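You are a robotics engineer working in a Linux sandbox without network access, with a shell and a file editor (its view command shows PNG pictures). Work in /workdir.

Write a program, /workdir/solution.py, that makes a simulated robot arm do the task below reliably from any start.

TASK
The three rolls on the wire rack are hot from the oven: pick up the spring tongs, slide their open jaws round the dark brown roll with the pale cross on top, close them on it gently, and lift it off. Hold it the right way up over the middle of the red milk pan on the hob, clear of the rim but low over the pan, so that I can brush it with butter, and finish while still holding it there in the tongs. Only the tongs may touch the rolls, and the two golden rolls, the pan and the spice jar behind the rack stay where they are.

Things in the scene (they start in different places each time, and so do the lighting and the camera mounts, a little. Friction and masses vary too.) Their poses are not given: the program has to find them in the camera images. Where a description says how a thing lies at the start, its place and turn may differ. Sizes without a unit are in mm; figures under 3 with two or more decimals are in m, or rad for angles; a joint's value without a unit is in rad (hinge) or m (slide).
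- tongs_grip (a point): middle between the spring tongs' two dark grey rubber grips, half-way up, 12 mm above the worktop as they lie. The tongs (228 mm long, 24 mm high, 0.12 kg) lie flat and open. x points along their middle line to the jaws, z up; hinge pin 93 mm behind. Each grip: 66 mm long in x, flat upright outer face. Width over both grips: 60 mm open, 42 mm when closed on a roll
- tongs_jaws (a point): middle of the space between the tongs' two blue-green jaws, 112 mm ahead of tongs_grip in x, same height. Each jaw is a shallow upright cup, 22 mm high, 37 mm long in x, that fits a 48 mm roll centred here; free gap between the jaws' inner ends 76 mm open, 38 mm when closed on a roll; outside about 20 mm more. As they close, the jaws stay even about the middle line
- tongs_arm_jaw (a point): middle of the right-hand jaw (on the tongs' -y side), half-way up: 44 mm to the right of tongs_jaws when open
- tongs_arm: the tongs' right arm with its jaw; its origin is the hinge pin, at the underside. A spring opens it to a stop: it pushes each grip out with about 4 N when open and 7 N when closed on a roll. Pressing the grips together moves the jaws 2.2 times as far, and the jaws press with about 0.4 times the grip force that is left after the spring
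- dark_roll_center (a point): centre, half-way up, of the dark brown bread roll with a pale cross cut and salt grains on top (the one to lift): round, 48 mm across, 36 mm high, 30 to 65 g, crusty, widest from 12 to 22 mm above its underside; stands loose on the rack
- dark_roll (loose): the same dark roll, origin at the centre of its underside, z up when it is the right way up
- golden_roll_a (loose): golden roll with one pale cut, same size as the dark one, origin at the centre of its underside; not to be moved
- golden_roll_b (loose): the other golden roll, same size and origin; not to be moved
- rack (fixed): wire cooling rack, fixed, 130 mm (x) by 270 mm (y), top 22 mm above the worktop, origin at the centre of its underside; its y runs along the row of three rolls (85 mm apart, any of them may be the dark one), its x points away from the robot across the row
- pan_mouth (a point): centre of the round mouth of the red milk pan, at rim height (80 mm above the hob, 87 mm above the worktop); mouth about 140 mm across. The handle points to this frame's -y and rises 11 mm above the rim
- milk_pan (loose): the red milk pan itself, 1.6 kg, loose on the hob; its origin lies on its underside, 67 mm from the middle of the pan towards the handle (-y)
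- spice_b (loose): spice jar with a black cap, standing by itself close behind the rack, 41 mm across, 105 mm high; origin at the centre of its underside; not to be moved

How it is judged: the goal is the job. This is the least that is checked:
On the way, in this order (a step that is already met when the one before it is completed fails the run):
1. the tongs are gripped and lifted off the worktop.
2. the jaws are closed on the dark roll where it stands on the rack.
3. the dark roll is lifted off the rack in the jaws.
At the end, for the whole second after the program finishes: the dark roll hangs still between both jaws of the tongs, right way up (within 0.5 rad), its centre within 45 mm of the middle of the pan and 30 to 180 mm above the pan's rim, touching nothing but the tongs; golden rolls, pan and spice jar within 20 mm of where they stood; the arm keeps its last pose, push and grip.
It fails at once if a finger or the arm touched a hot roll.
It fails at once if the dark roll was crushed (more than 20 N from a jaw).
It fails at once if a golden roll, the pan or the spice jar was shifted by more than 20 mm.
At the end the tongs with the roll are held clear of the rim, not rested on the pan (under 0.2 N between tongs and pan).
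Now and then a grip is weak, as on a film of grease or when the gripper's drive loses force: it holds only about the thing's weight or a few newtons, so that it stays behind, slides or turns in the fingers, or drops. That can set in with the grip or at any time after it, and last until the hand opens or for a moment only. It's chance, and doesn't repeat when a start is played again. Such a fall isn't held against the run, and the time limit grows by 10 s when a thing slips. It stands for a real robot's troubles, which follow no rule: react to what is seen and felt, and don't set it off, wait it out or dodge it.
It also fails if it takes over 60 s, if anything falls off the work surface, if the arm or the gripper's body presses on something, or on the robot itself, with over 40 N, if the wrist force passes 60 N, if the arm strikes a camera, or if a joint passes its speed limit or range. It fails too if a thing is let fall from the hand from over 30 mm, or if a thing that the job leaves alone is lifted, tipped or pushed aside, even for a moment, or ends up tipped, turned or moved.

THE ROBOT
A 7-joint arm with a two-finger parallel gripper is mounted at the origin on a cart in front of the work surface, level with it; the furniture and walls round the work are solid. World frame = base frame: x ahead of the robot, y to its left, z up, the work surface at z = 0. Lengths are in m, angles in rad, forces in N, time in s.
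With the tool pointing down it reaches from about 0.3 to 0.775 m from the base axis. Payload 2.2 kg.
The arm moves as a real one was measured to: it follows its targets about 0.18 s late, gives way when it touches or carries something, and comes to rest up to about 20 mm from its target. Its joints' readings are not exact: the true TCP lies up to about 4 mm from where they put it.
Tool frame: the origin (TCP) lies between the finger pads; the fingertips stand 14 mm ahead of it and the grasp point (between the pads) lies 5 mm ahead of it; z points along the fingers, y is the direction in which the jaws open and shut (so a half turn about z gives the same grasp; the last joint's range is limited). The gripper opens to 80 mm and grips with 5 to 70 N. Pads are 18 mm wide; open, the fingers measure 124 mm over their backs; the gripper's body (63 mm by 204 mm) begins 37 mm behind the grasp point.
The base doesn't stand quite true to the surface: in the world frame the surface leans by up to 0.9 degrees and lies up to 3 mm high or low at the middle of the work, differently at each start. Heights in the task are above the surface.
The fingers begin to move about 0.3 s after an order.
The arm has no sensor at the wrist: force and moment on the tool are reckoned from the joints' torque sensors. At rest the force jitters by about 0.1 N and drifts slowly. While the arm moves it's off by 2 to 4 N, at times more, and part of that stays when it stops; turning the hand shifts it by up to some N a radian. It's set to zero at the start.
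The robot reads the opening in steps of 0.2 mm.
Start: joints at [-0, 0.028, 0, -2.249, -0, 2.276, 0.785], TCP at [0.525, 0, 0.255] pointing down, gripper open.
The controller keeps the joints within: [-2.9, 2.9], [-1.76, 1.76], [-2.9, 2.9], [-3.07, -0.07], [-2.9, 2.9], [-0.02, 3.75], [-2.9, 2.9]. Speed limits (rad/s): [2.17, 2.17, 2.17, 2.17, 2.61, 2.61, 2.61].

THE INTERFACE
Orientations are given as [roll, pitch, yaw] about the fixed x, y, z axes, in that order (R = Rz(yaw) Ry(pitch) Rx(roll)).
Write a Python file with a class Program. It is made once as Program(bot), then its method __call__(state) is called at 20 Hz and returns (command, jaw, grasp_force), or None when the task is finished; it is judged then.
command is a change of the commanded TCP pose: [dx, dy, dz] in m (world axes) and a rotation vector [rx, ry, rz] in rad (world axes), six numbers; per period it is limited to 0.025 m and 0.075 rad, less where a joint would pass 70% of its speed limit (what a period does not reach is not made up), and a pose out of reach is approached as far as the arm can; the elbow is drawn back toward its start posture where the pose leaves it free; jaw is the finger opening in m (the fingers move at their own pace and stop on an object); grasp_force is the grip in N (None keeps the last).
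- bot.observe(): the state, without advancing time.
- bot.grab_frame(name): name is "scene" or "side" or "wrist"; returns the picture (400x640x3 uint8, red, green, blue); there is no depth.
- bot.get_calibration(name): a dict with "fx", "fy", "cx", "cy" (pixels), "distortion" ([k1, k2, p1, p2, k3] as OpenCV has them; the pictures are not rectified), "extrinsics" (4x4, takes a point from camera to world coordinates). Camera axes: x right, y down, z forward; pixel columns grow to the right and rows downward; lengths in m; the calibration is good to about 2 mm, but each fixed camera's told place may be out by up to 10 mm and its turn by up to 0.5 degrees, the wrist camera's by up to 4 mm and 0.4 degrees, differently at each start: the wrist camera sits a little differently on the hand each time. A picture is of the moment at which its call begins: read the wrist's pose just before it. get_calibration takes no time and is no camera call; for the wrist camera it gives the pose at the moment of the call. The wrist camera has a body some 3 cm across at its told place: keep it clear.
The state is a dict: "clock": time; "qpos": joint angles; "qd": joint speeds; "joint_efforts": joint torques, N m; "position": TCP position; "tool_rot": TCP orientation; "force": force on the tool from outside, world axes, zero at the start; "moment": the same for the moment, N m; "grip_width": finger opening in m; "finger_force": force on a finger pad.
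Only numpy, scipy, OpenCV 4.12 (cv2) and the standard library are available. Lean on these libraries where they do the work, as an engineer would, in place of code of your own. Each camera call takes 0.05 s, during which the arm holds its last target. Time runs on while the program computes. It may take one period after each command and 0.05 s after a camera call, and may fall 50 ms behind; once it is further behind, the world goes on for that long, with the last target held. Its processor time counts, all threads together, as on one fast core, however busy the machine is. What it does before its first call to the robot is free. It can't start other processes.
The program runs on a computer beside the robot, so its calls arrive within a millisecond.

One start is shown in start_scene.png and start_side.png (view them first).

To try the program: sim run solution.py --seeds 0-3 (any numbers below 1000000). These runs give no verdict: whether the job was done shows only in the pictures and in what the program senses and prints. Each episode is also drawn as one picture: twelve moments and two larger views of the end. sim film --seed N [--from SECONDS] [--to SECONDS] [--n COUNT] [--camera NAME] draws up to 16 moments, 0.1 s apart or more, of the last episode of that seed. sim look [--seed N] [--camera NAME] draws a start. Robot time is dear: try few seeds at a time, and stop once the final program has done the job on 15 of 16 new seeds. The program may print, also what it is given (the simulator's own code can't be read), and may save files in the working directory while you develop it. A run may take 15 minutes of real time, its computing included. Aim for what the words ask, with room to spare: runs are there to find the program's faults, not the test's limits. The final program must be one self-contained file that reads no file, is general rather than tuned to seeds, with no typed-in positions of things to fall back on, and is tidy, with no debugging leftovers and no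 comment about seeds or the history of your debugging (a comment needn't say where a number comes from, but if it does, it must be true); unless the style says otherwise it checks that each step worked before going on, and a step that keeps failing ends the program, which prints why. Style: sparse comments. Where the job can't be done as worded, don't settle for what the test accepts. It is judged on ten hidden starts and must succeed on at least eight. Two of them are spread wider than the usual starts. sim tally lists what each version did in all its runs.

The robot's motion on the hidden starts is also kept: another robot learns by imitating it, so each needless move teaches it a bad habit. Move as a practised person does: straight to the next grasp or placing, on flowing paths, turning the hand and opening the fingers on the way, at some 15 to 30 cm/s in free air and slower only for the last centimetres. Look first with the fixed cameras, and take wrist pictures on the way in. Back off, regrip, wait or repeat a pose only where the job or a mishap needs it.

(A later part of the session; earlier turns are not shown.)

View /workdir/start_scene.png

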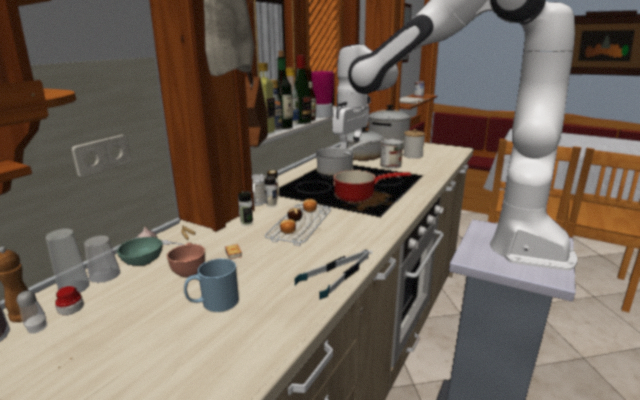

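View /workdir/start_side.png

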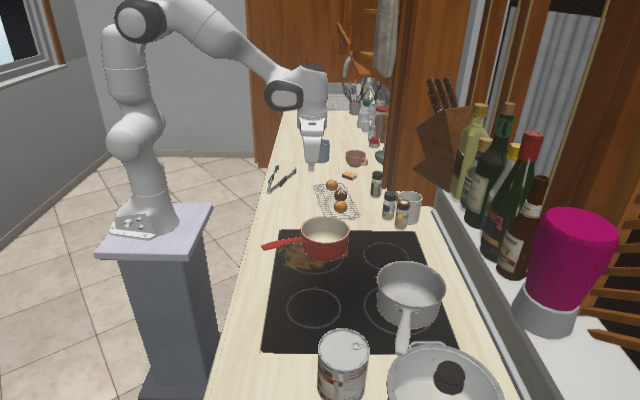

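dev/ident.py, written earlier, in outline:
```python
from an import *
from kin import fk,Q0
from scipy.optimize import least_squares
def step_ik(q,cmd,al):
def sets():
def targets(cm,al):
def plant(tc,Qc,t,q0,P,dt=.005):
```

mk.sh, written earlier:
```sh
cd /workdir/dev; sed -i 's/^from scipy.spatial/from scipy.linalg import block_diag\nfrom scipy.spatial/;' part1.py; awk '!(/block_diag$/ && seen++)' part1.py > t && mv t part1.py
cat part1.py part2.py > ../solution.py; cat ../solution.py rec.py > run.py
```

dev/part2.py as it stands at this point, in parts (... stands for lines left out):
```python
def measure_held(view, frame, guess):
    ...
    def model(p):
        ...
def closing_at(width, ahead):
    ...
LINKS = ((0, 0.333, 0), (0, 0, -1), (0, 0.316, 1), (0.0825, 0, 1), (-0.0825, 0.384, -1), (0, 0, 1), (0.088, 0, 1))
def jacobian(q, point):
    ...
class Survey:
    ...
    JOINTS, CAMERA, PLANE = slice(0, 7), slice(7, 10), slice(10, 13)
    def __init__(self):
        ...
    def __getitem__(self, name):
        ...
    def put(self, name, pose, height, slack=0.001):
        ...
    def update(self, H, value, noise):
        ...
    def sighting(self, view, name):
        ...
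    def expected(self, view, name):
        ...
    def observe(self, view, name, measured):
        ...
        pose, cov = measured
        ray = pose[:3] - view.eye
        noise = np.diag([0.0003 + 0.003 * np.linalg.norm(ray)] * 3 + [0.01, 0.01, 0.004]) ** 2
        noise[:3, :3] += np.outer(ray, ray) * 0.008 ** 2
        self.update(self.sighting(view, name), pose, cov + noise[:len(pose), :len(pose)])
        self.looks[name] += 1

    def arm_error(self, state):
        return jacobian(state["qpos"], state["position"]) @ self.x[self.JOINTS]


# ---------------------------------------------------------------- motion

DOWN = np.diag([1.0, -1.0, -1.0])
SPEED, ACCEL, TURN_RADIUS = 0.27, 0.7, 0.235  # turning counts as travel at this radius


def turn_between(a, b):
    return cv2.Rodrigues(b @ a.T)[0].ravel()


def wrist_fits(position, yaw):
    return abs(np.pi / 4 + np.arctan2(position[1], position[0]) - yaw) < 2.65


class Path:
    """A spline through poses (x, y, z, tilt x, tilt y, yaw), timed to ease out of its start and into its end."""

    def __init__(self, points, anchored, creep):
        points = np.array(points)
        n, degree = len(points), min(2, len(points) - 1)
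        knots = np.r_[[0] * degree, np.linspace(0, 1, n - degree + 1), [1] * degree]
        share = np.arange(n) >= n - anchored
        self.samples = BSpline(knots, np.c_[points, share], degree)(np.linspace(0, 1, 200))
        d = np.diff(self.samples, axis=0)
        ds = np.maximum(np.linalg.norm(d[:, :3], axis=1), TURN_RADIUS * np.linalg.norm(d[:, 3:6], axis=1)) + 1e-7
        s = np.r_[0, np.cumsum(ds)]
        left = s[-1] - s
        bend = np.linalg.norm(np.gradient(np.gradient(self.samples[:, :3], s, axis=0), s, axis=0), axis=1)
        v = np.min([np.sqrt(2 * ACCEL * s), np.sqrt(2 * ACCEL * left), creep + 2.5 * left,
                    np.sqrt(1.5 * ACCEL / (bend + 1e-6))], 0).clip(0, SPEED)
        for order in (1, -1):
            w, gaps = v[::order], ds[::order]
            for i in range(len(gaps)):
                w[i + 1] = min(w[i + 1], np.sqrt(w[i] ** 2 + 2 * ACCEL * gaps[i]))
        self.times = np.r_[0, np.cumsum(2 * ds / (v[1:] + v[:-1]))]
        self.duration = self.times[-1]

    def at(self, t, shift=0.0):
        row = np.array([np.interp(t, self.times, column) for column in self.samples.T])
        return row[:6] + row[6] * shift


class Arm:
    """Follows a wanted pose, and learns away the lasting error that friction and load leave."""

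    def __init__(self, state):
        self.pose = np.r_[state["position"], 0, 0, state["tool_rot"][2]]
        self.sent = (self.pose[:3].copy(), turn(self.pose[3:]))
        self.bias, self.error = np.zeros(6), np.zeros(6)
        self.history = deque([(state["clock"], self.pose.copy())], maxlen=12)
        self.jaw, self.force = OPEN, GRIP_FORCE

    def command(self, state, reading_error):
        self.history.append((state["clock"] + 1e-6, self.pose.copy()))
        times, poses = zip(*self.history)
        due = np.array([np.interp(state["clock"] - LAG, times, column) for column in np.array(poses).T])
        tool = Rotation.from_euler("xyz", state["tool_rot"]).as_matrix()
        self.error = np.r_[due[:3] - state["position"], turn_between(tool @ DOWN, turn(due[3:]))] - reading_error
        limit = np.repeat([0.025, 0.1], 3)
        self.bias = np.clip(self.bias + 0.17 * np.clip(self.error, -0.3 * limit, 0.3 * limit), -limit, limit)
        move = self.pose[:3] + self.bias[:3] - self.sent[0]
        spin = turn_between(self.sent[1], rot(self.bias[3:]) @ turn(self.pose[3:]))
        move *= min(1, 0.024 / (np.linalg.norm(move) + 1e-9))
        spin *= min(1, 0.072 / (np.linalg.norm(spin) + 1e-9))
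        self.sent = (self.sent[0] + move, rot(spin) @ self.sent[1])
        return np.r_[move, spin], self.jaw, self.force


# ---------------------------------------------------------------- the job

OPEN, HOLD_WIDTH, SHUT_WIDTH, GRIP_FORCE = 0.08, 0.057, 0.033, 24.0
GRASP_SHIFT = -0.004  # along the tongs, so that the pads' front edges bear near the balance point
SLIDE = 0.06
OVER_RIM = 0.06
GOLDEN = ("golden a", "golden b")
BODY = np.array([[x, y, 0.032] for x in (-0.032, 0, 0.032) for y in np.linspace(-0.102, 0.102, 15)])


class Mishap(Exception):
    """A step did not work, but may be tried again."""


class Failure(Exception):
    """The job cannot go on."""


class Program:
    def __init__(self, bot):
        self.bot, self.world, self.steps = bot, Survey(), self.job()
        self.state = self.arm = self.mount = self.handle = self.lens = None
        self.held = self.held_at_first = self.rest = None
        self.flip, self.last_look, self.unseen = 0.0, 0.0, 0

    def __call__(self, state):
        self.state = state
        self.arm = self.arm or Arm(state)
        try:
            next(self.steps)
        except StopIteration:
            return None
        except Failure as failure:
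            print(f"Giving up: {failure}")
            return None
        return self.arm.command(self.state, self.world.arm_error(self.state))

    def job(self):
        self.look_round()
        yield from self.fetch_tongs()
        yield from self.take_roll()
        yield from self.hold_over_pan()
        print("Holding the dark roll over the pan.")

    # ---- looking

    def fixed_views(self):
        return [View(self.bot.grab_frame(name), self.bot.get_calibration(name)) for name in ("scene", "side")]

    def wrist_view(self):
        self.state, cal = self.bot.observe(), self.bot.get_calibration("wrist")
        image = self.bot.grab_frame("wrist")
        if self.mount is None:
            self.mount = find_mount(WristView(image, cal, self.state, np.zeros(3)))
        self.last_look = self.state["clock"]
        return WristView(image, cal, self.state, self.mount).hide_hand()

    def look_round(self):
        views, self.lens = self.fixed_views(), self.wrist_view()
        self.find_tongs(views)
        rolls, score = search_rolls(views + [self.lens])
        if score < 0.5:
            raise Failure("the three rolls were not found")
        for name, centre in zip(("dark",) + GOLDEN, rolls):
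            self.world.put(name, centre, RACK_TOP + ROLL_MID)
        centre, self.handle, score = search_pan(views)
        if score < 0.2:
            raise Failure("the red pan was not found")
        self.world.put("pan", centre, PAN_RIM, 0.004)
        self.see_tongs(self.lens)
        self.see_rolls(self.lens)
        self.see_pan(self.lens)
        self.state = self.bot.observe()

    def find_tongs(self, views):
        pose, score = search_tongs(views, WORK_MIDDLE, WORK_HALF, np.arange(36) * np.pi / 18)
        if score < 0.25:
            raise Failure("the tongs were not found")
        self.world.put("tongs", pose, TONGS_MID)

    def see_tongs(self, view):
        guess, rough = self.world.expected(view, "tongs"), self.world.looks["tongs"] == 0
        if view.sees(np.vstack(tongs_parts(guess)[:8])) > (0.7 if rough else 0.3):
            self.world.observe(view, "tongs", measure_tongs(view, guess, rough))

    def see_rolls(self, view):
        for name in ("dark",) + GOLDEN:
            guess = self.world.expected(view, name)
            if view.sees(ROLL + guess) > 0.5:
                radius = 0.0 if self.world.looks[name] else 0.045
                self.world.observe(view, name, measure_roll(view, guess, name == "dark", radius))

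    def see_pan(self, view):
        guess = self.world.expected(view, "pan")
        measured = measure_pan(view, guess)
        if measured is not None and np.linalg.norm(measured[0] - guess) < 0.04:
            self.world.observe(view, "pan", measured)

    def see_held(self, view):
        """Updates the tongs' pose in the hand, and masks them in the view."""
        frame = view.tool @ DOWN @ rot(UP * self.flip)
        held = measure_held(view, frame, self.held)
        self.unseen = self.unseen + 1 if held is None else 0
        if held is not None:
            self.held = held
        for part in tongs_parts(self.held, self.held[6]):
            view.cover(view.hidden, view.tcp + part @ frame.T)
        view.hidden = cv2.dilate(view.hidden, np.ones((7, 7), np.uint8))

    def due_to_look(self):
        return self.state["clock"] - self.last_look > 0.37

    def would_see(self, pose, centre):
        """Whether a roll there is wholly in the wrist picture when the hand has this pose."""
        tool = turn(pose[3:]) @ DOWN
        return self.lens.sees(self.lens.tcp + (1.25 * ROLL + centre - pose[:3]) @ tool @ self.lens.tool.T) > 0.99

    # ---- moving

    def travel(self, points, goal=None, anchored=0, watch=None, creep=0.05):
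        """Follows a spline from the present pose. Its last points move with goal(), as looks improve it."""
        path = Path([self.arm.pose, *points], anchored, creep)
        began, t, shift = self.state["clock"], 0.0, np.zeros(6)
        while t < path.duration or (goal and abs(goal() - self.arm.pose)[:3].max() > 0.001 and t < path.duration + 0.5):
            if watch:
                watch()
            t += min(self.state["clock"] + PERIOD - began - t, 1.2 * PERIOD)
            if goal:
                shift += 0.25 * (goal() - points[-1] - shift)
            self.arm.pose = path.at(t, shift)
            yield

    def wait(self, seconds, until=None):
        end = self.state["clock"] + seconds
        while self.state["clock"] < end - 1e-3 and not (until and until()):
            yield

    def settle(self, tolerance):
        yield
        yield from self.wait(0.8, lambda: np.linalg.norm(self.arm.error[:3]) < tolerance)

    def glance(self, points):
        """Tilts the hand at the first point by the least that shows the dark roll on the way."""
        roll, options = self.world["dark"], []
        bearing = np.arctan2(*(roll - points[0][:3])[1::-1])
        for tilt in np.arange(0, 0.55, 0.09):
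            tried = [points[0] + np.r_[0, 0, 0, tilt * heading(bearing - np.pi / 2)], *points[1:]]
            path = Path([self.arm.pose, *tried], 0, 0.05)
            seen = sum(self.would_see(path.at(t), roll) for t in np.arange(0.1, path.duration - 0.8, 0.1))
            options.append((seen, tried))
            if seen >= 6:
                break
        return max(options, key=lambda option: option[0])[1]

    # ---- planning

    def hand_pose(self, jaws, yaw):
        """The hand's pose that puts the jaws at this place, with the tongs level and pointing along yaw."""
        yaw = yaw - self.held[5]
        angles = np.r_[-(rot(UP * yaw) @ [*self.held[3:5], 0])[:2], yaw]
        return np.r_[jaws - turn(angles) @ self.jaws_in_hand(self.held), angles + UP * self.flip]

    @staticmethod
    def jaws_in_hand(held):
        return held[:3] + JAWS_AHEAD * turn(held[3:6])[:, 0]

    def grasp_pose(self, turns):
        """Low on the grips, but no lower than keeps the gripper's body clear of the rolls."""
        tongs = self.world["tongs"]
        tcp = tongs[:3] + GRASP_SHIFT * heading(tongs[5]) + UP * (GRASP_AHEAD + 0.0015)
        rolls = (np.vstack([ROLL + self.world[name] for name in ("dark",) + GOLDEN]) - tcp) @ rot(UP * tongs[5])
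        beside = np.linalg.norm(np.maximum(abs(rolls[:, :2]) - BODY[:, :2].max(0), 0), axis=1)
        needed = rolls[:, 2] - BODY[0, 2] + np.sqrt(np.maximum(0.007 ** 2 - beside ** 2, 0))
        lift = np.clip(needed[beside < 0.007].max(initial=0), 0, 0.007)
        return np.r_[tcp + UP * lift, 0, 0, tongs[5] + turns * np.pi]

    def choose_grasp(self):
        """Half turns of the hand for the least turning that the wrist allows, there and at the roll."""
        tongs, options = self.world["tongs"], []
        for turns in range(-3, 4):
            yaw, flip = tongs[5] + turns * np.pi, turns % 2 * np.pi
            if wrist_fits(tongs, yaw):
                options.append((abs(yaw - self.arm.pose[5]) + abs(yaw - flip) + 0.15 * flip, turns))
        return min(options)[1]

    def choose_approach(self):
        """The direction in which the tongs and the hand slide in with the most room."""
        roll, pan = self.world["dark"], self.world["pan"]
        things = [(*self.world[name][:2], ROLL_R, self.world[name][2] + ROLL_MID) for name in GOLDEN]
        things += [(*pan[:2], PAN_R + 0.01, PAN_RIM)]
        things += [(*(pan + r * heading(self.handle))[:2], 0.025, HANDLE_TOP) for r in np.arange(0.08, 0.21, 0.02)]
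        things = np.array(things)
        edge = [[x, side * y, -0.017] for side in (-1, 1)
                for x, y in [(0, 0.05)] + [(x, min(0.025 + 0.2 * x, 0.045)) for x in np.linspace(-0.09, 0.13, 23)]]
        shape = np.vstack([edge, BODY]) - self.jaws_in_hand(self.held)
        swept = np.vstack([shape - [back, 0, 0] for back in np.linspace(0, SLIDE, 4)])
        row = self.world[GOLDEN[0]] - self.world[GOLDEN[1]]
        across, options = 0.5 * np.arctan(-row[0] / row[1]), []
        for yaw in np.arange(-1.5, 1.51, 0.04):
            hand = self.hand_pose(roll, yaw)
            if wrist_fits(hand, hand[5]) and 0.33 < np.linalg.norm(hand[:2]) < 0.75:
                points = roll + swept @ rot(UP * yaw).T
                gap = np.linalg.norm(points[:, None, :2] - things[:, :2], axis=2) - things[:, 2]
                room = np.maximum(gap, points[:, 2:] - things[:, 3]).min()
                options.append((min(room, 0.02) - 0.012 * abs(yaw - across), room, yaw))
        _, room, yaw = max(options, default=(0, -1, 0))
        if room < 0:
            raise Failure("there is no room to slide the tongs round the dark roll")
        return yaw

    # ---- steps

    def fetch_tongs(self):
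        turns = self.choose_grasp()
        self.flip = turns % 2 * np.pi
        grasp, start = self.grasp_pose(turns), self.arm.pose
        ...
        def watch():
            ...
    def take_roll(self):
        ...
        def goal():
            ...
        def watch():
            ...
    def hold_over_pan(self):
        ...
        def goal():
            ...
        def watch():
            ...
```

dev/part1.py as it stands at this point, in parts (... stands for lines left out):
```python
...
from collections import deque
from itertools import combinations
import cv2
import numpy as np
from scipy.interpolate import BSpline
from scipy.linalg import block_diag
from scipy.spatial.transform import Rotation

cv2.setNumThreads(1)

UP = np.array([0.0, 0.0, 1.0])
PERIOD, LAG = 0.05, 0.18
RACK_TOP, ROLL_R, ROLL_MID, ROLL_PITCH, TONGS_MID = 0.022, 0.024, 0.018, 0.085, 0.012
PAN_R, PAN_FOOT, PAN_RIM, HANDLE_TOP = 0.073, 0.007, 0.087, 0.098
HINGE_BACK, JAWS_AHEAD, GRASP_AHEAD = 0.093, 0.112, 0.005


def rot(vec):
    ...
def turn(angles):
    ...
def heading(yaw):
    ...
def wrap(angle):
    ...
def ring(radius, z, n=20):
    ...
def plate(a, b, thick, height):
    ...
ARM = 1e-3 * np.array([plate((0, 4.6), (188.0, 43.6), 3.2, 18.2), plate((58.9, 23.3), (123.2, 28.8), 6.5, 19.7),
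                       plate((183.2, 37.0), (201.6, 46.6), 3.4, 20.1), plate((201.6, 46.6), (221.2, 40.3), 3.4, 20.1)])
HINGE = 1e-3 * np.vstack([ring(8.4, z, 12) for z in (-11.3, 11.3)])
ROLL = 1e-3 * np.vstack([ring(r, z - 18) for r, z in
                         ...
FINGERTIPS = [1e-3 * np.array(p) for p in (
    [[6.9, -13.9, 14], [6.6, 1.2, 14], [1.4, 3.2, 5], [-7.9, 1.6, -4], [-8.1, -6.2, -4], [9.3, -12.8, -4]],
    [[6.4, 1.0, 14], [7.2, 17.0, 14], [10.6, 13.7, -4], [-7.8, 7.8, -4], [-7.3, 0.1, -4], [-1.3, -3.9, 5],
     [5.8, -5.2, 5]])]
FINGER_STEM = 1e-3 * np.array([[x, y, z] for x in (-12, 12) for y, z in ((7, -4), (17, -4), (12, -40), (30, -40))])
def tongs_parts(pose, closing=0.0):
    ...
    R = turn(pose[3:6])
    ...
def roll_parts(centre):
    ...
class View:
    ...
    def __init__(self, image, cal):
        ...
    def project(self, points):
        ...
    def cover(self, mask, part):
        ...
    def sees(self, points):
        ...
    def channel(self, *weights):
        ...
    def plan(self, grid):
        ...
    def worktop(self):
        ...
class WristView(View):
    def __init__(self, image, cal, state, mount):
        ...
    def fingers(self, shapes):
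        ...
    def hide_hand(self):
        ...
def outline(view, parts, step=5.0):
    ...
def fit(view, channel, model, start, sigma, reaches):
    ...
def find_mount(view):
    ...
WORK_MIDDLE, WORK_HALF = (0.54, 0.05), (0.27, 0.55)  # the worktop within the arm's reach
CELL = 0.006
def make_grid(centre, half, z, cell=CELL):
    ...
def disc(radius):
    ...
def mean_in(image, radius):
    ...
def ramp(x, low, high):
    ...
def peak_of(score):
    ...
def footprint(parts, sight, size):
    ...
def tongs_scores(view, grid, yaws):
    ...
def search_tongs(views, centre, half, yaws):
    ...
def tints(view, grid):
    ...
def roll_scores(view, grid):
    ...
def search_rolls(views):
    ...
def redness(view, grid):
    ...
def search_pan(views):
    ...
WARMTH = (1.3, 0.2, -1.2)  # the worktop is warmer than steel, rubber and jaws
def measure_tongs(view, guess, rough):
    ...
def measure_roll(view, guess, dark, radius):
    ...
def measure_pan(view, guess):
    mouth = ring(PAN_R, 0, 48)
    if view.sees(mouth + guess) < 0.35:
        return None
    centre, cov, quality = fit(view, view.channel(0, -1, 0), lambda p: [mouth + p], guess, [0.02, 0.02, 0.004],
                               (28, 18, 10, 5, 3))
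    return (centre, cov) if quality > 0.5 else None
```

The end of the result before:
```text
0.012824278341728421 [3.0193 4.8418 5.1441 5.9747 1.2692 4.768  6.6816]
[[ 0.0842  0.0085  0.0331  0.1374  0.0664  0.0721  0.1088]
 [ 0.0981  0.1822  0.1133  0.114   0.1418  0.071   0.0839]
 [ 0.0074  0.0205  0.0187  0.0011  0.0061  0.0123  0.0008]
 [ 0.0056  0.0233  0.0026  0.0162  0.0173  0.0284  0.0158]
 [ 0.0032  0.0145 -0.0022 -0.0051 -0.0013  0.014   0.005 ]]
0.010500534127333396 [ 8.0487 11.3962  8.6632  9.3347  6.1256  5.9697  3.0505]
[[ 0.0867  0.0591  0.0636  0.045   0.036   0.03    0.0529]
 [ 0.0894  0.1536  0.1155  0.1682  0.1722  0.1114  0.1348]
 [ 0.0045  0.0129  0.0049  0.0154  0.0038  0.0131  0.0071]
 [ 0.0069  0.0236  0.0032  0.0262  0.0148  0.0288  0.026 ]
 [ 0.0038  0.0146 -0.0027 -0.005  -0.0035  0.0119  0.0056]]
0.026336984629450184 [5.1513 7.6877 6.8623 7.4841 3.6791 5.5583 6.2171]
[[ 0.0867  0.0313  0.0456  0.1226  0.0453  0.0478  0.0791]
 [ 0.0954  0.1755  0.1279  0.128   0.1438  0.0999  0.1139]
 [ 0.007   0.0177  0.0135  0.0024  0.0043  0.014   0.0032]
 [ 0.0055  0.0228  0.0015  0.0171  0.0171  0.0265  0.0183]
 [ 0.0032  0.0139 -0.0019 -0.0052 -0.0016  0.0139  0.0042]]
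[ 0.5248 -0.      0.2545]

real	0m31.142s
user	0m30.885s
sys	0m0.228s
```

```bash
cd /workdir/dev; cat > ctl.py <<'E'
from ident import *
from multiprocessing import Pool
import itertools
PA=np.array([[.0842,.0085,.0331,.1374,.0664,.0721,.1088],[.0981,.1822,.1133,.114,.1418,.071,.0839],[.0074,.0205,.0187,.0011,.0061,.0123,.0008],[.0056,.0233,.0026,.0162,.0173,.0284,.0158],[.0032,.0145,-.0022,-.0051,-.0013,.014,.005]])
PB=np.array([[.0867,.0591,.0636,.045,.036,.03,.0529],[.0894,.1536,.1155,.1682,.1722,.1114,.1348],[.0045,.0129,.0049,.0154,.0038,.0131,.0071],[.0069,.0236,.0032,.0262,.0148,.0288,.026],[.0038,.0146,-.0027,-.005,-.0035,.0119,.0056]])
C=np.array([.006,.023,.003,.02,.016,.027,.02])
def sim(P,kp,ki,ff,lag,g,verbose=False):
    d,tau,m,c,b=P;q=Q0.copy();v=np.zeros(7);qc=Q0.copy();H=[Q0.copy()]*40;T=0;dt=.01
    pose=np.r_[fk(Q0,.2056)[0],0,0,0];sent=(pose[:3].copy(),turn(pose[3:]));bias=np.zeros(6);hist=[(0,pose)];play=np.zeros(7)
    U=lambda z:np.r_[0,0,z,0,0,0];g=np.array(g);e=np.array([.5,.13,.04,0,0,0]);bh=e-[.06,0,-.003,0,0,0];w=(pose+g)/2;w[2]=.235
    f=np.array([.48,-.22,.147,0,0,0]);ab=e+U(.107)
    segs=[([w,g+U(.15),g+U(.05),g],.03),([g+U(.11),bh+U(.08),bh,(bh+e)/2,e],.035),([ab,ab+.35*(f-ab),f],.08)]
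    out=[];k=0
    for pts,cr in segs:
        path=Path([pose,*pts],0,cr);t=0;t0=T;E=[]
        while t<path.duration+.9:
            k+=1
            if k%7==0 and t<path.duration: n=2
            else:n=1
            p,Rm,J=fk(q,.2056);Tn=T+(n-1)*.05
            t+=min(Tn+.05-t0-t,.06);prev=pose;pose=path.at(t)
            ts,ps=zip(*hist[-14:]);due=np.array([np.interp(T-lag,ts,cc) for cc in np.array(ps).T]);hist.append((Tn+.05,pose))
            err=np.r_[due[:3]-p,turn_between(Rm@DOWN,turn(due[3:]))]
            bias=bias+ki*err
            play=np.clip(play+2*np.linalg.pinv(J)@(pose-prev),-C,C)
            o=bias+kp*err+ff*J@play
            mv=pose[:3]+o[:3]-sent[0];sp=turn_between(sent[1],rot(o[3:])@turn(pose[3:]))
            mv*=min(1,.024/(np.linalg.norm(mv)+1e-9));sp*=min(1,.072/(np.linalg.norm(sp)+1e-9));sent=(sent[0]+mv,rot(sp)@sent[1])
            qn=step_ik(qc,np.r_[mv,sp],.015)
            for i in range(5*n):
                H.append(qc+(qn-qc)*max(0,(i+1-5*(n-1))/5));u=np.array([H[-1-int(round(d[j]/dt))][j] for j in range(7)])+b
                fo=m*v/dt+u-q;v=np.sign(fo)*np.maximum(abs(fo)-c,0)/(m/dt+tau);q=q+v*dt
            qc=qn;T+=.05*n
            p,Rm,J=fk(q,.2056);S=path.samples[:,:3];dist=np.linalg.norm(S-p,axis=1).min()
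            E.append((t-path.duration,dist,np.linalg.norm(p-S[-1]),np.linalg.norm(turn_between(Rm@DOWN,turn(pose[3:])))))
        E=np.array(E);last=E[(E[:,2]<.04)&(E[:,0]<.3)]
        out.append([E[:,1].max(),last[:,1].max(),np.interp(.3,E[:,0],E[:,2]),E[E[:,0]>.3,2].max(),np.interp(.3,E[:,0],E[:,3])])
    return np.array(out)*1e3
def ev(a):
    r=np.array([sim(P,*a,g) for P in (PA,PB) for g in ([.4,.247,.012,0,0,-1.1],[.46,.36,.012,0,0,1.4])]);return a,r.mean(0)
if __name__=='__main__':
  np.set_printoptions(precision=1)
  A=[(0,.17,0,.13)]+list(itertools.product((0,.5,1.),(.05,.12),(0,.7,1.),(.2,.24)))
  with Pool(4) as p:
    for a,r in p.imap(ev,A):print(a,*r)
E
time OMP_NUM_THREADS=1 python3 ctl.py
```

```text
(0, 0.17, 0, 0.13) [27.6 20.9  8.5 10.7 23.8] [31.5 25.8 13.5 14.2 14.8] [23.3 16.4 11.6 11.6 15.5]
(0, 0.05, 0, 0.2) [23.6 17.8 10.5 10.1 25.8] [17.8  4.7  4.8  5.2 20.3] [16.1  9.7  6.2  6.  12.5]
(0, 0.05, 0, 0.24) [24.4 20.5 12.  11.5 26.7] [17.1  5.8  7.3  7.1 21.9] [16.4  8.4 12.1 11.7 14.3]
(0, 0.05, 0.7, 0.2) [19.5 14.9  6.2  6.  14.3] [12.8  7.9  3.5  3.6 11.5] [9.9 3.5 4.2 3.9 4.8]
(0, 0.05, 0.7, 0.24) [20.8 18.2  8.1  7.8 22.1] [11.2  7.   5.8  5.4 18.8] [10.1  3.  10.9 10.6  4.7]
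(0, 0.05, 1.0, 0.2) [18.8 13.7  4.6  4.5 12. ] [13.1  9.6  3.8  3.6 16.2] [ 9.3  6.5  6.8  6.5 15.9]
(0, 0.05, 1.0, 0.24) [20.2 17.1  7.   6.8 22.5] [11.9  8.5  5.7  5.3 27.9] [ 8.5  6.5 12.5 12.1 13.6]
(0, 0.12, 0, 0.2) [26.8 18.1  4.5  4.3 11.5] [17.1 12.2  5.2  6.8 16.9] [15.  10.3  6.   7.1 19.9]
(0, 0.12, 0, 0.24) [27.7 18.8  5.7  5.4 15.3] [16.5  6.   3.5  5.8  9.8] [16.9  9.4 12.6 12.  17. ]
(0, 0.12, 0.7, 0.2) [21.6 15.2  4.6  5.2 10.6] [14.1 10.8  4.4  5.1  6.2] [10.7  6.3  5.6  5.1 15.6]
(0, 0.12, 0.7, 0.24) [23.  16.9  7.1  6.9 14.5] [12.2  5.6  2.8  2.9  5.4] [10.7  3.3 11.4 10.7 12.6]
(0, 0.12, 1.0, 0.2) [20.7 14.3  5.2  5.8 11. ] [15.5 10.4  2.7  4.1  8.7] [11.1 10.6  8.9  8.7 31.4]
(0, 0.12, 1.0, 0.24) [22.4 16.3  8.   7.6 14.7] [13.7  5.3  3.6  3.5 15.3] [10.5  6.9 12.4 11.7 25.7]
(0.5, 0.05, 0, 0.2) [19.1 14.1  6.3  6.5 15.5] [13.8  6.9  4.1  3.8 18.4] [13.4  5.1  3.4  3.2 13.9]
(0.5, 0.05, 0, 0.24) [19.2 14.9  7.7  7.8 17. ] [13.3  6.4  5.4  5.1 16.8] [12.6  5.3  6.2  5.9  7.6]
(0.5, 0.05, 0.7, 0.2) [17.4 12.   4.   4.4 10.1] [10.7  8.2  2.   2.2  7.8] [9.7 3.7 2.8 2.5 4.5]
(0.5, 0.05, 0.7, 0.24) [18.6 13.4  5.4  5.5 14.5] [10.   5.9  3.5  3.3 11. ] [9.5 3.9 6.5 6.2 4.1]
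(0.5, 0.05, 1.0, 0.2) [17.6 11.5  3.4  3.8  9.4] [11.7  8.9  1.2  1.9  7.1] [10.2  5.7  4.3  4.  11.2]
(0.5, 0.05, 1.0, 0.24) [18.5 12.8  4.8  4.8 14.4] [11.1  6.8  2.6  2.5 12.3] [9.9 5.7 7.5 7.1 9.8]
(0.5, 0.12, 0, 0.2) [21.1 14.   3.6  3.6 10. ] [15.7  9.1  4.4  4.  14.5] [14.2  5.   2.4  2.1  4.9]
(0.5, 0.12, 0, 0.24) [20.7 14.1  4.5  4.2 10.9] [15.   6.8  4.6  4.2 13.1] [13.4  6.2  6.6  6.2  7.9]
(0.5, 0.12, 0.7, 0.2) [18.2 12.4  3.2  3.1  9.8] [11.8  9.6  3.6  3.4  8. ] [11.8  5.1  3.9  3.7 10.6]
(0.5, 0.12, 0.7, 0.24) [19.3 13.2  4.3  3.9 10.6] [11.   6.2  3.7  3.4  9.3] [10.9  5.2  7.8  7.4 11.8]
(0.5, 0.12, 1.0, 0.2) [17.9 12.   3.4  3.4 10.2] [13.5 10.   2.6  2.5  5.1] [11.6  7.5  6.3  6.1 17.2]
(0.5, 0.12, 1.0, 0.24) [19.  12.7  5.   4.7 11.5] [12.8  6.7  2.7  2.6  8.1] [11.2  6.8  8.7  8.4 14.1]
(1.0, 0.05, 0, 0.2) [15.9 12.3  6.2  6.8 14.7] [12.3  9.6  3.6  4.2 14.6] [12.4  4.5  2.3  2.5  5.7]
(1.0, 0.05, 0, 0.24) [17.1 13.6  6.9  8.4 17.5] [11.5  7.1  4.6  4.5 12.4] [11.   3.8  4.3  4.3  7.7]
(1.0, 0.05, 0.7, 0.2) [16.5 11.3  5.1  5.4 12.7] [10.6  8.8  3.2  3.6  8.8] [10.9  4.6  2.7  3.3  4.9]
(1.0, 0.05, 0.7, 0.24) [17.8 12.5  5.6  6.5 16.2] [10.7  5.3  3.8  4.3 11.9] [11.2  5.7  4.4  4.5  6.5]
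(1.0, 0.05, 1.0, 0.2) [16.8 10.9  4.9  5.1 12. ] [11.5  8.4  2.7  4.1 11.1] [12.4  6.9  3.6  3.6  8.5]
(1.0, 0.05, 1.0, 0.24) [18.1 12.   5.4  5.9 16.3] [12.5  6.8  3.2  3.9 11.5] [12.5  6.7  4.7  5.   7. ]
(1.0, 0.12, 0, 0.2) [16.8 11.5  3.8  4.4  9.3] [14.7  9.7  3.7  4.8 10.3] [13.5  3.8  2.2  2.8  4.7]
(1.0, 0.12, 0, 0.24) [16.9 11.8  5.   6.5 14. ] [12.6  8.1  4.1  4.8 12.5] [12.4  4.6  4.9  4.5  6.4]
(1.0, 0.12, 0.7, 0.2) [16.4 11.7  3.   3.8 10.1] [11.5 10.1  3.7  4.1  8.7] [12.5  6.   4.6  4.6 10.2]
(1.0, 0.12, 0.7, 0.24) [17.6 12.6  5.   5.5 13.9] [11.6  7.2  3.3  3.6  9.1] [11.9  8.2  7.1  6.5 11.9]
(1.0, 0.12, 1.0, 0.2) [16.4 11.1  3.1  4.  10. ] [12.9 10.3  2.8  4.  10.5] [13.6  9.2  6.2  6.  16.3]
(1.0, 0.12, 1.0, 0.24) [17.7 12.2  5.5  5.9 14.6] [13.2  7.7  3.2  4.4  8.4] [13.3  9.1  8.1  7.6 13.7]

real	0m21.155s
user	1m17.315s
sys	0m0.180s
```

```bash
cd /workdir/dev; python3 - <<'E'
s=open('part2.py').read()
s=s.replace('0.27, 0.7, 0.235','0.26, 0.6, 0.25')
s=s.replace('''        ds = np.maximum(np.linalg.norm(d[:, :3], axis=1), TURN_RADIUS * np.linalg.norm(d[:, 3:6], axis=1)) + 1e-7
''','''        wrist = 0.75 * abs(d[:, 5] - np.diff(np.arctan2(self.samples[:, 1], self.samples[:, 0])))
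        spin = np.maximum(np.linalg.norm(d[:, 3:6], axis=1), wrist)
        ds = np.maximum(np.linalg.norm(d[:, :3], axis=1), TURN_RADIUS * spin) + 1e-7
''')
s=s.replace('creep + 2.5 * left','creep + 2.0 * left').replace('np.sqrt(1.5 * ACCEL / (bend','np.sqrt(ACCEL / (bend')
open('part2.py','w').write(s)
s=open('ctl.py').read()
s=s.replace("due=np.array([np.interp(T-lag,ts,cc) for cc in np.array(ps).T]);","dl=np.array([np.interp(T-lag[0],ts,cc) for cc in np.array(ps).T]);due=due+(dl-due)*(1-np.exp(-(T-Tl)/lag[1]));Tl=T;")
s=s.replace("out=[];k=0","out=[];k=0;due=pose.copy();Tl=0")
s=s.replace("E[:,2]<.04","E[:,2]<.025").replace("cr in segs","cr in segs").replace("g],.03)","g],.025)")
s=s.replace("A=[(0,.17,0,.13)]+list(itertools.product((0,.5,1.),(.05,.12),(0,.7,1.),(.2,.24)))","A=list(itertools.product((.4,.8),(.05,.1),(0,.7,1.),((.09,.11),(.11,.13),(.13,.15))))")
open('ctl.py','w').write(s)
E
sh mk.sh; OMP_NUM_THREADS=1 python3 ctl.py
```

```text
(0.4, 0.05, 0, (0.09, 0.11)) [17.6 10.6  6.6  6.6 18.7] [15.6  4.7  3.6  3.5 21.6] [13.8  6.   3.7  3.8 14. ]
(0.4, 0.05, 0, (0.11, 0.13)) [17.8 11.6  6.9  6.8 16.1] [14.7  5.5  4.6  4.5 18.6] [13.2  5.9  5.3  5.3 10.2]
(0.4, 0.05, 0, (0.13, 0.15)) [18.2 12.1  8.2  8.1 15.7] [14.3  6.6  6.   5.9 17.7] [12.6  4.8  9.8  9.7  8.7]
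(0.4, 0.05, 0.7, (0.09, 0.11)) [16.7  8.8  4.9  4.9 12.1] [9.8 3.9 2.2 2.3 8.2] [7.9 3.5 1.1 1.6 4.3]
(0.4, 0.05, 0.7, (0.11, 0.13)) [17.4  8.3  5.   4.9 11.5] [8.9 2.7 2.9 2.8 9.3] [7.6 3.5 5.  5.  2.7]
(0.4, 0.05, 0.7, (0.13, 0.15)) [18.   8.6  6.4  6.3 13.1] [ 8.7  3.7  4.2  4.1 13.5] [7.9 3.2 9.8 9.7 2.5]
(0.4, 0.05, 1.0, (0.09, 0.11)) [17.1  8.1  4.2  4.3 10.3] [11.1  5.   1.8  2.2  6.2] [ 8.6  5.5  3.   3.2 12.6]
(0.4, 0.05, 1.0, (0.11, 0.13)) [17.9  6.5  4.2  4.1 10.2] [9.8 3.6 2.5 2.4 9.9] [ 7.1  5.5  6.3  6.2 11.6]
(0.4, 0.05, 1.0, (0.13, 0.15)) [18.7  7.5  5.7  5.7 12.7] [ 9.5  3.   3.8  3.7 16.9] [ 6.8  5.7 10.6 10.5  8.9]
(0.4, 0.1, 0, (0.09, 0.11)) [19.7  9.   3.6  3.9 11.5] [18.1  4.8  3.8  3.7 13.6] [15.5  6.2  3.2  3.2 11.6]
(0.4, 0.1, 0, (0.11, 0.13)) [19.6  9.9  3.8  3.7 10.4] [16.9  5.5  4.1  4.  15. ] [15.1  7.4  6.4  6.3 12.7]
(0.4, 0.1, 0, (0.13, 0.15)) [19.9  9.   5.3  5.1  9.4] [16.3  6.7  5.1  5.  12. ] [14.2  7.1 11.6 11.4  6.4]
(0.4, 0.1, 0.7, (0.09, 0.11)) [17.8  8.   2.7  3.1  8.9] [11.2  4.2  2.8  3.   5.2] [10.   4.6  2.6  2.9 10.9]
(0.4, 0.1, 0.7, (0.11, 0.13)) [18.4  6.9  3.1  3.1  8.7] [9.2 3.  2.9 2.8 6.4] [8.2 3.7 6.5 6.4 7.8]
(0.4, 0.1, 0.7, (0.13, 0.15)) [19.   6.3  4.8  4.7  8.5] [8.9 4.2 4.  3.9 9.2] [ 8.1  3.3 12.  11.8  7.3]
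(0.4, 0.1, 1.0, (0.09, 0.11)) [17.6  6.4  2.5  2.9  8.3] [12.5  5.7  2.4  2.4  4.4] [ 9.7  7.   4.8  4.9 17.8]
(0.4, 0.1, 1.0, (0.11, 0.13)) [18.5  5.6  2.9  2.9  8.1] [10.4  3.1  2.4  2.4  8.3] [ 8.   6.4  8.2  8.1 17.4]
(0.4, 0.1, 1.0, (0.13, 0.15)) [19.3  5.8  4.7  4.6  8.2] [10.   3.2  3.6  3.4 12.6] [ 7.4  5.9 13.  12.9 14.7]
(0.8, 0.05, 0, (0.09, 0.11)) [15.   9.   5.   5.2 13.3] [13.6  5.9  3.5  3.5 18.2] [12.8  4.8  2.1  2.5  6.8]
(0.8, 0.05, 0, (0.11, 0.13)) [15.1  8.9  5.4  5.4 11.4] [13.3  6.6  3.8  3.6 15.4] [10.8  3.4  4.6  4.6  6.4]
(0.8, 0.05, 0, (0.13, 0.15)) [15.4  9.2  6.5  6.4 11.6] [13.3  7.7  4.9  4.7 12.1] [10.3  2.7  8.4  8.3  6.1]
(0.8, 0.05, 0.7, (0.09, 0.11)) [15.8  6.1  4.6  4.7 10.8] [10.   3.9  2.1  2.1  6.5] [7.8 4.6 1.9 2.1 4.6]
(0.8, 0.05, 0.7, (0.11, 0.13)) [16.3  5.7  4.5  4.5 10.7] [9.  3.  2.5 2.4 6.9] [7.2 4.8 4.7 4.6 3.8]
(0.8, 0.05, 0.7, (0.13, 0.15)) [16.8  6.7  5.4  5.3 11.5] [8.8 3.6 3.4 3.1 9.6] [7.4 5.3 8.5 8.4 4.1]
(0.8, 0.05, 1.0, (0.09, 0.11)) [16.6  6.1  4.3  4.5 11.1] [10.1  3.8  2.7  2.9  8. ] [7.7 6.2 2.3 2.6 7.9]
(0.8, 0.05, 1.0, (0.11, 0.13)) [17.5  5.8  4.   4.  10.9] [8.9 3.1 2.7 2.7 9.5] [7.6 6.6 5.3 5.2 9. ]
(0.8, 0.05, 1.0, (0.13, 0.15)) [18.   7.1  4.8  4.7 12.1] [ 9.3  2.6  3.3  3.1 12.8] [8.5 7.  9.1 9.  8.6]
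(0.8, 0.1, 0, (0.09, 0.11)) [16.1  8.1  3.9  4.5 14. ] [15.9  6.5  3.3  3.3 11.4] [13.8  5.6  1.8  2.4  3.9]
(0.8, 0.1, 0, (0.11, 0.13)) [15.9  8.3  3.9  4.1 12.6] [13.9  7.2  3.8  3.5 11.1] [12.3  4.8  5.2  5.1  3.8]
(0.8, 0.1, 0, (0.13, 0.15)) [16.1  8.6  5.1  5.  10.2] [12.9  8.2  4.9  4.7 10. ] [11.2  2.9  9.6  9.5  4.3]
(0.8, 0.1, 0.7, (0.09, 0.11)) [16.3  6.5  3.6  3.9  9.9] [11.5  3.7  2.1  2.2  4.1] [8.6 4.2 2.4 2.6 5.8]
(0.8, 0.1, 0.7, (0.11, 0.13)) [16.9  5.8  3.6  3.6 10.3] [9.7 3.3 2.7 2.6 6.5] [8.3 5.5 6.2 6.  8.8]
(0.8, 0.1, 0.7, (0.13, 0.15)) [17.4  6.5  4.9  4.8 10.8] [9.  4.4 3.8 3.6 9.8] [ 7.6  5.5 10.4 10.3  6.8]
(0.8, 0.1, 1.0, (0.09, 0.11)) [17.   6.9  3.2  3.4  9.5] [11.8  3.8  2.1  2.3  4.8] [ 8.7  6.7  3.6  3.6 10.4]
(0.8, 0.1, 1.0, (0.11, 0.13)) [18.   6.3  3.4  3.3  9.3] [10.6  2.9  2.4  2.3  7.5] [ 8.4  7.8  7.2  7.1 14. ]
(0.8, 0.1, 1.0, (0.13, 0.15)) [18.6  6.6  4.6  4.5  8.6] [10.3  3.   3.1  3.  12. ] [ 9.6  7.9 11.6 11.5 14.1]
```

```bash
cd /workdir/dev; python3 - <<'E'
s=open('part2.py').read()
a=s.index('class Arm:');b=s.index('# ---------------------------------------------------------------- the job')
s=s[:a]+'''class Arm:
    """Follows a wanted pose: leads the joints through their friction and feeds back the error that is left."""
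    FRICTION = 0.8 * np.array([0.006, 0.023, 0.003, 0.02, 0.016, 0.027, 0.02])  # rad by which a moving joint trails
    DELAY, EASE = 0.095, 0.12

    def __init__(self, state):
        self.pose = np.r_[state["position"], 0, 0, state["tool_rot"][2]]
        self.due, self.clock = self.pose, state["clock"]
        self.sent = (self.pose[:3], turn(self.pose[3:]))
        self.history = deque([(self.clock, self.pose)], maxlen=8)
        self.bias, self.error, self.lead = np.zeros(6), np.zeros(6), np.zeros(7)
        self.jaw, self.force = OPEN, GRIP_FORCE

    def command(self, state, now, reading_error):
        times, poses = zip(*self.history)
        delayed = np.array([np.interp(state["clock"] - self.DELAY, times, column) for column in np.array(poses).T])
        self.due = delayed + (self.due - delayed) * np.exp((self.clock - state["clock"]) / self.EASE)
        self.clock = state["clock"]
        self.history.append((now + PERIOD, self.pose))

        J = jacobian(state["qpos"], state["position"])
        tool = Rotation.from_euler("xyz", state["tool_rot"]).as_matrix()
        self.error = np.r_[self.due[:3] - state["position"], turn_between(tool @ DOWN, turn(self.due[3:]))]
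        self.error -= J @ reading_error
        limit = np.repeat([0.03, 0.25], 3)
        error = np.clip(self.error, -0.4 * limit, 0.4 * limit)
        self.bias = np.clip(self.bias + 0.09 * error, -limit, limit)
        joints = np.linalg.pinv(J, 0.02) @ (self.pose - poses[-1])
        self.lead = np.clip(self.lead + 1.6 * joints, -self.FRICTION, self.FRICTION)
        offset = self.bias + 0.7 * error + J @ self.lead

        move = self.pose[:3] + offset[:3] - self.sent[0]
        spin = turn_between(self.sent[1], rot(offset[3:]) @ turn(self.pose[3:]))
        move *= min(1, 0.022 / (np.linalg.norm(move) + 1e-9))
        spin *= min(1, 0.07 / (np.linalg.norm(spin) + 1e-9))
        self.sent = (self.sent[0] + move, rot(spin) @ self.sent[1])
        return np.r_[move, spin], self.jaw, self.force


'''+s[b:]
s=s.replace('''
    def arm_error(self, state):
        return jacobian(state["qpos"], state["position"]) @ self.x[self.JOINTS]
''','')
s=s.replace('self.arm.command(self.state, self.world.arm_error(self.state))','self.arm.command(self.state, self.bot.observe()["clock"], self.world.x[Survey.JOINTS])')
s=s.replace('''        self.held = self.held_at_first = self.rest = None
''','''        self.held = self.held_at_first = self.rest = self.approach = self.roll_lost_at = self.rack = None
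        self.has_roll = False
''')
s=s.replace('''        self.look_round()
        yield from self.fetch_tongs()
        yield from self.take_roll()
        yield from self.hold_over_pan()
        print("Holding the dark roll over the pan.")
''','''        self.look_round()
        for tries_left in reversed(range(TRIES)):
            try:
                yield from self.fetch_tongs()
                yield from self.take_roll()
                yield from self.hold_over_pan()
                print("Holding the dark roll over the pan.")
                return
            except Mishap as mishap:
                if not tries_left:
                    raise Failure(f"{mishap}, on the last of {TRIES} tries")
                print(f"At {self.state['clock']:.1f} s {mishap}: starting again from the tongs.")
            yield from self.recover()
''')
s=s.replace('OVER_RIM = 0.06\n','OVER_RIM = 0.06\nTRIES = 4\n')
s=s.replace('''            self.world.put(name, centre, RACK_TOP + ROLL_MID)
''','''            self.world.put(name, centre, RACK_TOP + ROLL_MID)
        self.rack = rolls
''')
s=s.replace('self.find_tongs(views)','self.find_tongs(views, 0.001)').replace('def find_tongs(self, views):','def find_tongs(self, views, slack):').replace('self.world.put("tongs", pose, TONGS_MID)','self.world.put("tongs", pose, TONGS_MID, slack)')
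a=s.index('    def travel(');b=s.index('    def wait(')
s=s[:a]+'''    def travel(self, points, goal=None, anchored=0, watch=None, creep=0.05, exact=False):
        """Follows a spline from the present pose. Its last points move with goal(), as looks improve it.
        An exact move slows over its last centimetres for as long as the hand is off the line."""
        path = Path([self.arm.pose, *points], anchored, creep)
        line = (points[-1] - points[-2])[:3] if exact else UP
        began, t, shift = self.state["clock"], 0.0, np.zeros(6)
        while t < path.duration or (goal and t < path.duration + 0.4 and abs(goal() - self.arm.pose)[:3].max() > 0.001):
            if watch and watch():
                return
            dt = min(self.bot.observe()["clock"] + PERIOD - began - t, 1.2 * PERIOD)
            if exact and np.linalg.norm((points[-1] + shift - self.arm.pose)[:3]) < 0.045:
                off = np.linalg.norm(np.cross(self.arm.error[:3], line)) / np.linalg.norm(line)
                held_back = dt * np.clip((off - 0.003) / 0.004, 0, 0.8)
                began, dt = began + held_back, dt - held_back
            t += dt
            if goal:
                shift += 0.25 * (goal() - points[-1] - shift)
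            self.arm.pose = path.at(t, shift)
            yield

'''+s[b:]
s=s.replace('''    def wait(self, seconds, until=None):
        end = self.state["clock"] + seconds
        while self.state["clock"] < end - 1e-3 and not (until and until()):
            yield

    def settle(self, tolerance):
        yield
        yield from self.wait(0.8, lambda: np.linalg.norm(self.arm.error[:3]) < tolerance)
''','''    def wait(self, seconds, until):
        end = self.state["clock"] + seconds
        while self.state["clock"] < end and not until():
            yield

    def miss(self):
        """How far the hand still is from where it is wanted."""
        return np.linalg.norm((self.arm.pose - self.arm.due + self.arm.error)[:3])

    def raised(self, height):
        return np.r_[self.arm.pose[:2], max(height, self.arm.pose[2]), self.arm.pose[3:]]
''')
s=s.replace('UP * (GRASP_AHEAD + 0.0015)','UP * (GRASP_AHEAD + 0.003)').replace('0), 0, 0.007)','0), 0, 0.006)').replace('UP * lift, 0, 0, tongs[5]','UP * lift, tongs[3:5], tongs[5]')
s=s.replace('''        things = np.array(things)
''','''        if roll[2] < self.world[GOLDEN[0]][2] - 0.008:
            things += [(*spot[:2], 0.07, RACK_TOP) for spot in self.rack]
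        things = np.array(things)
''')
a=s.index('    # ---- steps')
s=s[:a]+'''    # ---- checks

    def feel_grip(self):
        width, force = self.state["grip_width"], self.state["finger_force"]
        if force < 1.0:
            raise Mishap("the tongs slipped out of the fingers")
        if not self.has_roll and width > HOLD_WIDTH + 0.002:
            raise Mishap("the grip on the tongs gave way")
        if self.has_roll and not self.roll_in_jaws():
            raise Mishap("the roll slipped out of the jaws")

    def roll_in_jaws(self):
        return abs(self.state["grip_width"] - ROLL_WIDTH) < 0.005

    def check_held(self, view):
        self.see_held(view)
        moved = self.held - self.held_at_first
        if self.unseen > 1 or abs(moved[4]) > 0.12 or np.linalg.norm(moved[:3]) > 0.008:
            raise Mishap("the tongs shifted in the fingers")

    def carrying(self, see):
        """A watch for moves with the tongs, which also lets `see` use the pictures."""
        def watch():
            self.feel_grip()
            if self.due_to_look():
                view = self.wrist_view()
                self.check_held(view)
                see(view)
        return watch

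    # ---- steps

    def fetch_tongs(self):
        turns = self.choose_grasp()
        self.flip = turns % 2 * np.pi
        grasp, start = self.grasp_pose(turns), self.arm.pose
        way = (start + grasp) / 2
        way[2] = max(start[2] - 0.02, 0.16)
        points = [way, grasp + np.r_[0.15 * UP, 0, 0, 0], grasp + np.r_[0.06 * UP, 0, 0, 0], grasp]
        if self.world.looks["dark"] == 0:
            points = self.glance(points)
        unloaded = deque(maxlen=10)

        def watch():
            height = self.state["position"][2] - self.grasp_pose(turns)[2]
            if height > 0.025:
                unloaded.append(self.state["force"][2])
                if self.due_to_look():
                    view = self.wrist_view()
                    self.see_tongs(view)
                    self.see_rolls(view)
            if height < 0.06 and not self.world.looks["tongs"]:
                raise Mishap("the wrist camera did not find the tongs")
            if self.state["force"][2] - np.median(unloaded) > 8.0:
                if height > 0.008:
                    raise Mishap("the hand met something above the tongs")
                self.arm.pose = self.arm.due - self.arm.error + np.r_[0.002 * UP, 0, 0, 0]
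                return True

        yield from self.travel(points, lambda: self.grasp_pose(turns), 3, watch, creep=0.025, exact=True)
        yield from self.wait(0.8, lambda: self.miss() < 0.006)
        self.arm.jaw = HOLD_WIDTH
        yield from self.wait(1.2, lambda: self.state["grip_width"] < HOLD_WIDTH + 0.0008)
        self.rest = self.arm.pose
        self.held = np.r_[-GRASP_SHIFT, 0, self.world["tongs"][2] - self.rest[2], 0, 0, 0, 0]
        self.feel_grip()
        self.see_held(self.wrist_view())
        self.held_at_first = self.held
        if self.unseen:
            raise Mishap("the tongs are not seen in the hand")

    def at_roll(self):
        return self.hand_pose(self.world["dark"] + 0.001 * UP, self.approach)

    def take_roll(self):
        if not self.world.looks["dark"]:
            self.roll_lost_at = self.world["dark"]
            raise Mishap("the wrist camera did not find the dark roll")
        self.approach = self.choose_approach()
        end = self.at_roll()
        behind = end + np.r_[-SLIDE * heading(self.approach) + 0.004 * UP, 0, 0, 0]
        height = 0.125 if abs(end[5] - self.arm.pose[5]) > 0.7 or end[1] < self.world["pan"][1] + 0.3 else 0.105
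        points = [self.raised(height), np.r_[behind[:2], height, behind[3:]], behind, (behind + end) / 2, end]
        yield from self.travel(points, self.at_roll, 4, self.carrying(self.see_rolls), creep=0.03, exact=True)
        yield from self.wait(0.8, lambda: self.miss() < 0.006)
        self.roll_lost_at = self.world["dark"]
        while self.arm.jaw > SHUT_WIDTH:
            self.arm.jaw -= 0.0016
            yield
        yield from self.wait(0.8, lambda: self.state["finger_force"] > 0.8 * GRIP_FORCE)
        if not self.roll_in_jaws() or self.state["finger_force"] < 0.6 * GRIP_FORCE:
            raise Mishap("the jaws did not close firmly on the roll")
        self.has_roll = True

    def hold_over_pan(self):
        pan, yaw = self.world["pan"], self.approach
        while not wrist_fits(self.hand_pose(pan, yaw), yaw + self.flip + 0.05):
            yaw -= 0.05

        def goal():
            return self.hand_pose(self.world["pan"] + OVER_RIM * UP, yaw)

        end = goal()
        above, watch = self.raised(end[2]), self.carrying(self.see_pan)
        yield from self.travel([above, above + 0.35 * (end - above), end], goal, 1, watch, creep=0.06)
        yield from self.wait(1.0, lambda: self.feel_grip() or (self.miss() < 0.005 and abs(self.state["qd"]).max() < 0.03))
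        self.check_held(self.wrist_view())
        self.feel_grip()
        if self.miss() > 0.02:
            raise Failure("the arm cannot reach over the pan")

    # ---- after a mishap

    def recover(self):
        """Puts down what is still held and looks again, so that the job can start over with a fresh grip."""
        self.arm.pose = self.arm.due
        if self.has_roll and self.roll_in_jaws() and self.has_tongs():
            yield from self.put_roll_back()
        elif self.has_roll:
            self.roll_lost_at = self.jaws_now()
        self.has_roll = False
        if self.has_tongs():
            yield from self.put_tongs_back()
        self.arm.jaw, self.held, self.unseen = OPEN, None, 0
        yield from self.wait(1.0, lambda: self.state["grip_width"] > OPEN - 0.008)
        level = np.r_[self.raised(0.2)[:3], 0, 0, self.arm.pose[5]]
        if self.roll_lost_at is None:
            yield from self.travel([level], creep=0.15)
        else:
            yield from self.travel([level, np.r_[self.roll_lost_at[:2], 0.22, level[3:]]], creep=0.15)
        yield from self.wait(0.5, lambda: self.miss() < 0.01)
        views, close = self.fixed_views(), self.wrist_view()
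        self.find_tongs(views + [close] * (self.roll_lost_at is None), 0.01)
        self.see_tongs(close)
        if self.roll_lost_at is not None:
            self.find_lost_roll(close)
        self.state = self.bot.observe()

    def has_tongs(self):
        return self.held is not None and self.state["finger_force"] > 1.0

    def jaws_now(self):
        pose = self.arm.due
        return pose[:3] + turn(pose[3:] - UP * self.flip) @ self.jaws_in_hand(self.held)

    def put_roll_back(self):
        def watch():
            if not self.roll_in_jaws():
                self.roll_lost_at = self.jaws_now()
                return True
            if self.due_to_look():
                self.see_held(self.wrist_view())

        end = self.at_roll()
        far = np.linalg.norm((end - self.arm.pose)[:2]) > 0.02
        height = 0.15 + 0.1 * max(self.held[4], 0) if far else max(self.arm.pose[2], end[2] + 0.01)
        points = [self.raised(height)] * far + [np.r_[end[:2], height, end[3:]], end]
        yield from self.travel(points, self.at_roll, 2, watch, creep=0.04)
        yield from self.wait(0.5, lambda: self.miss() < 0.003)

    def put_tongs_back(self):
        self.arm.jaw = HOLD_WIDTH
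        yield from self.wait(0.8, lambda: self.state["grip_width"] > HOLD_WIDTH - 0.002)
        points = [self.rest + np.r_[0.002 * UP, 0, 0, 0]]
        if np.linalg.norm((self.rest - self.arm.pose)[[0, 1, 5]] * [1, 1, 0.13]) > 0.015:
            height = 0.125 + 0.12 * abs(np.sin(self.held[4]))
            points = [self.raised(height), np.r_[self.rest[:2], height, self.rest[3:]],
                      self.rest + np.r_[0.06 * UP, 0, 0, 0]] + points
        yield from self.travel(points, watch=lambda: not self.has_tongs(), creep=0.04)
        yield from self.wait(0.4, lambda: self.miss() < 0.003)

    def find_lost_roll(self, view):
        grid = make_grid(self.roll_lost_at[:2], (0.25, 0.25), RACK_TOP / 2 + ROLL_MID)
        score = cv2.GaussianBlur(roll_scores(view, grid)[0], (0, 0), 1.0)
        for _ in range(8):
            i, j = peak_of(score)
            measured = measure_roll(view, grid[i, j], True, 0.015) if score[i, j] > 0.3 else None
            if measured is not None:
                break
            cv2.circle(score, (int(j), int(i)), 5, 0, -1)
        else:
            raise Failure("the dark roll was lost and is not to be seen")
        top = make_grid(measured[0][:2], (0.012, 0.012), measured[0][2] + 0.015, 0.001)
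        r, _, hue, _ = tints(view, top)
        if np.mean((r > 0.4) & (hue > 0.6)) < 0.12:
            raise Failure("the dark roll has fallen over")
        self.world.put("dark", measured[0], RACK_TOP / 2 + ROLL_MID, 0.02)
        self.world.observe(view, "dark", measured)
        self.roll_lost_at = None
'''
s=s.replace('OPEN, HOLD_WIDTH, SHUT_WIDTH, GRIP_FORCE = 0.08, 0.057, 0.033, 24.0','OPEN, HOLD_WIDTH, ROLL_WIDTH, SHUT_WIDTH, GRIP_FORCE = 0.08, 0.057, 0.042, 0.033, 24.0')
open('part2.py','w').write(s)
s=open('part1.py').read()
s=s.replace('mouth + guess) < 0.35','mouth + guess) < 0.2').replace('PERIOD, LAG = 0.05, 0.18','PERIOD = 0.05')
open('part1.py','w').write(s)
E
sh mk.sh; cd ..; sim run dev/run.py --seeds 0-3
```

```text
seed 0: ran (14.11 s, 0.31 s of it while the program computed)
  peaks (forces smoothed over 0.04 s; joint_speed as a share of its limit): {'wrist_N': 3.08, 'joint_speed': 0.5}
  printed:
    Holding the dark roll over the pan.
    r27108702 flip 3 {'tongs': 9, 'dark': 4, 'golden a': 4, 'golden b': 5, 'pan': 2} err [ -0.    1.4  -0.6  -0.7  13.5  -3.5 -31.4   3.    0.5  -1.3  -0.   -4.8   6.9]
seed 1: ran (13.07 s, 0.27 s of it while the program computed)
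  peaks (forces smoothed over 0.04 s; joint_speed as a share of its limit): {'wrist_N': 2.86, 'joint_speed': 0.35}
  printed:
    Holding the dark roll over the pan.
    r27105234 flip 0 {'tongs': 5, 'dark': 4, 'golden a': 4, 'golden b': 3, 'pan': 3} err [ -0.   -0.9  -0.7  -0.5  16.1  -4.3 -32.3   3.1   1.1  -1.3  -1.2 -10.5  -1.5]
seed 2: ran (13.82 s, 0.28 s of it while the program computed)
  peaks (forces smoothed over 0.04 s; joint_speed as a share of its limit): {'wrist_N': 2.87, 'joint_speed': 0.37}
  printed:
    Holding the dark roll over the pan.
    r27113118 flip 0 {'tongs': 3, 'dark': 3, 'golden a': 5, 'golden b': 6, 'pan': 3} err [  0.3   0.2   1.   -0.5  15.3  -3.1 -29.7   3.7  -0.1  -1.2  -2.8  -0.5   6.6]
seed 3: ran (14.64 s, 0.34 s of it while the program computed)
  peaks (forces smoothed over 0.04 s; joint_speed as a share of its limit): {'wrist_N': 2.85, 'joint_speed': 0.39}
  printed:
    Holding the dark roll over the pan.
    r27106029 flip 0 {'tongs': 10, 'dark': 6, 'golden a': 5, 'golden b': 7, 'pan': 3} err [ -0.2  -0.1  -2.2  -1.5  19.2  -6.2 -36.1   1.9   2.   -1.4  -5.    4.   -0.6]
seed 0 drawn, picture: /workdir/pics/film_47_0.png
seed 1 drawn, picture: /workdir/pics/film_47_1.png
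seed 2 drawn, picture: /workdir/pics/film_47_2.png
seed 3 drawn, picture: /workdir/pics/film_47_3.png
4 run
```

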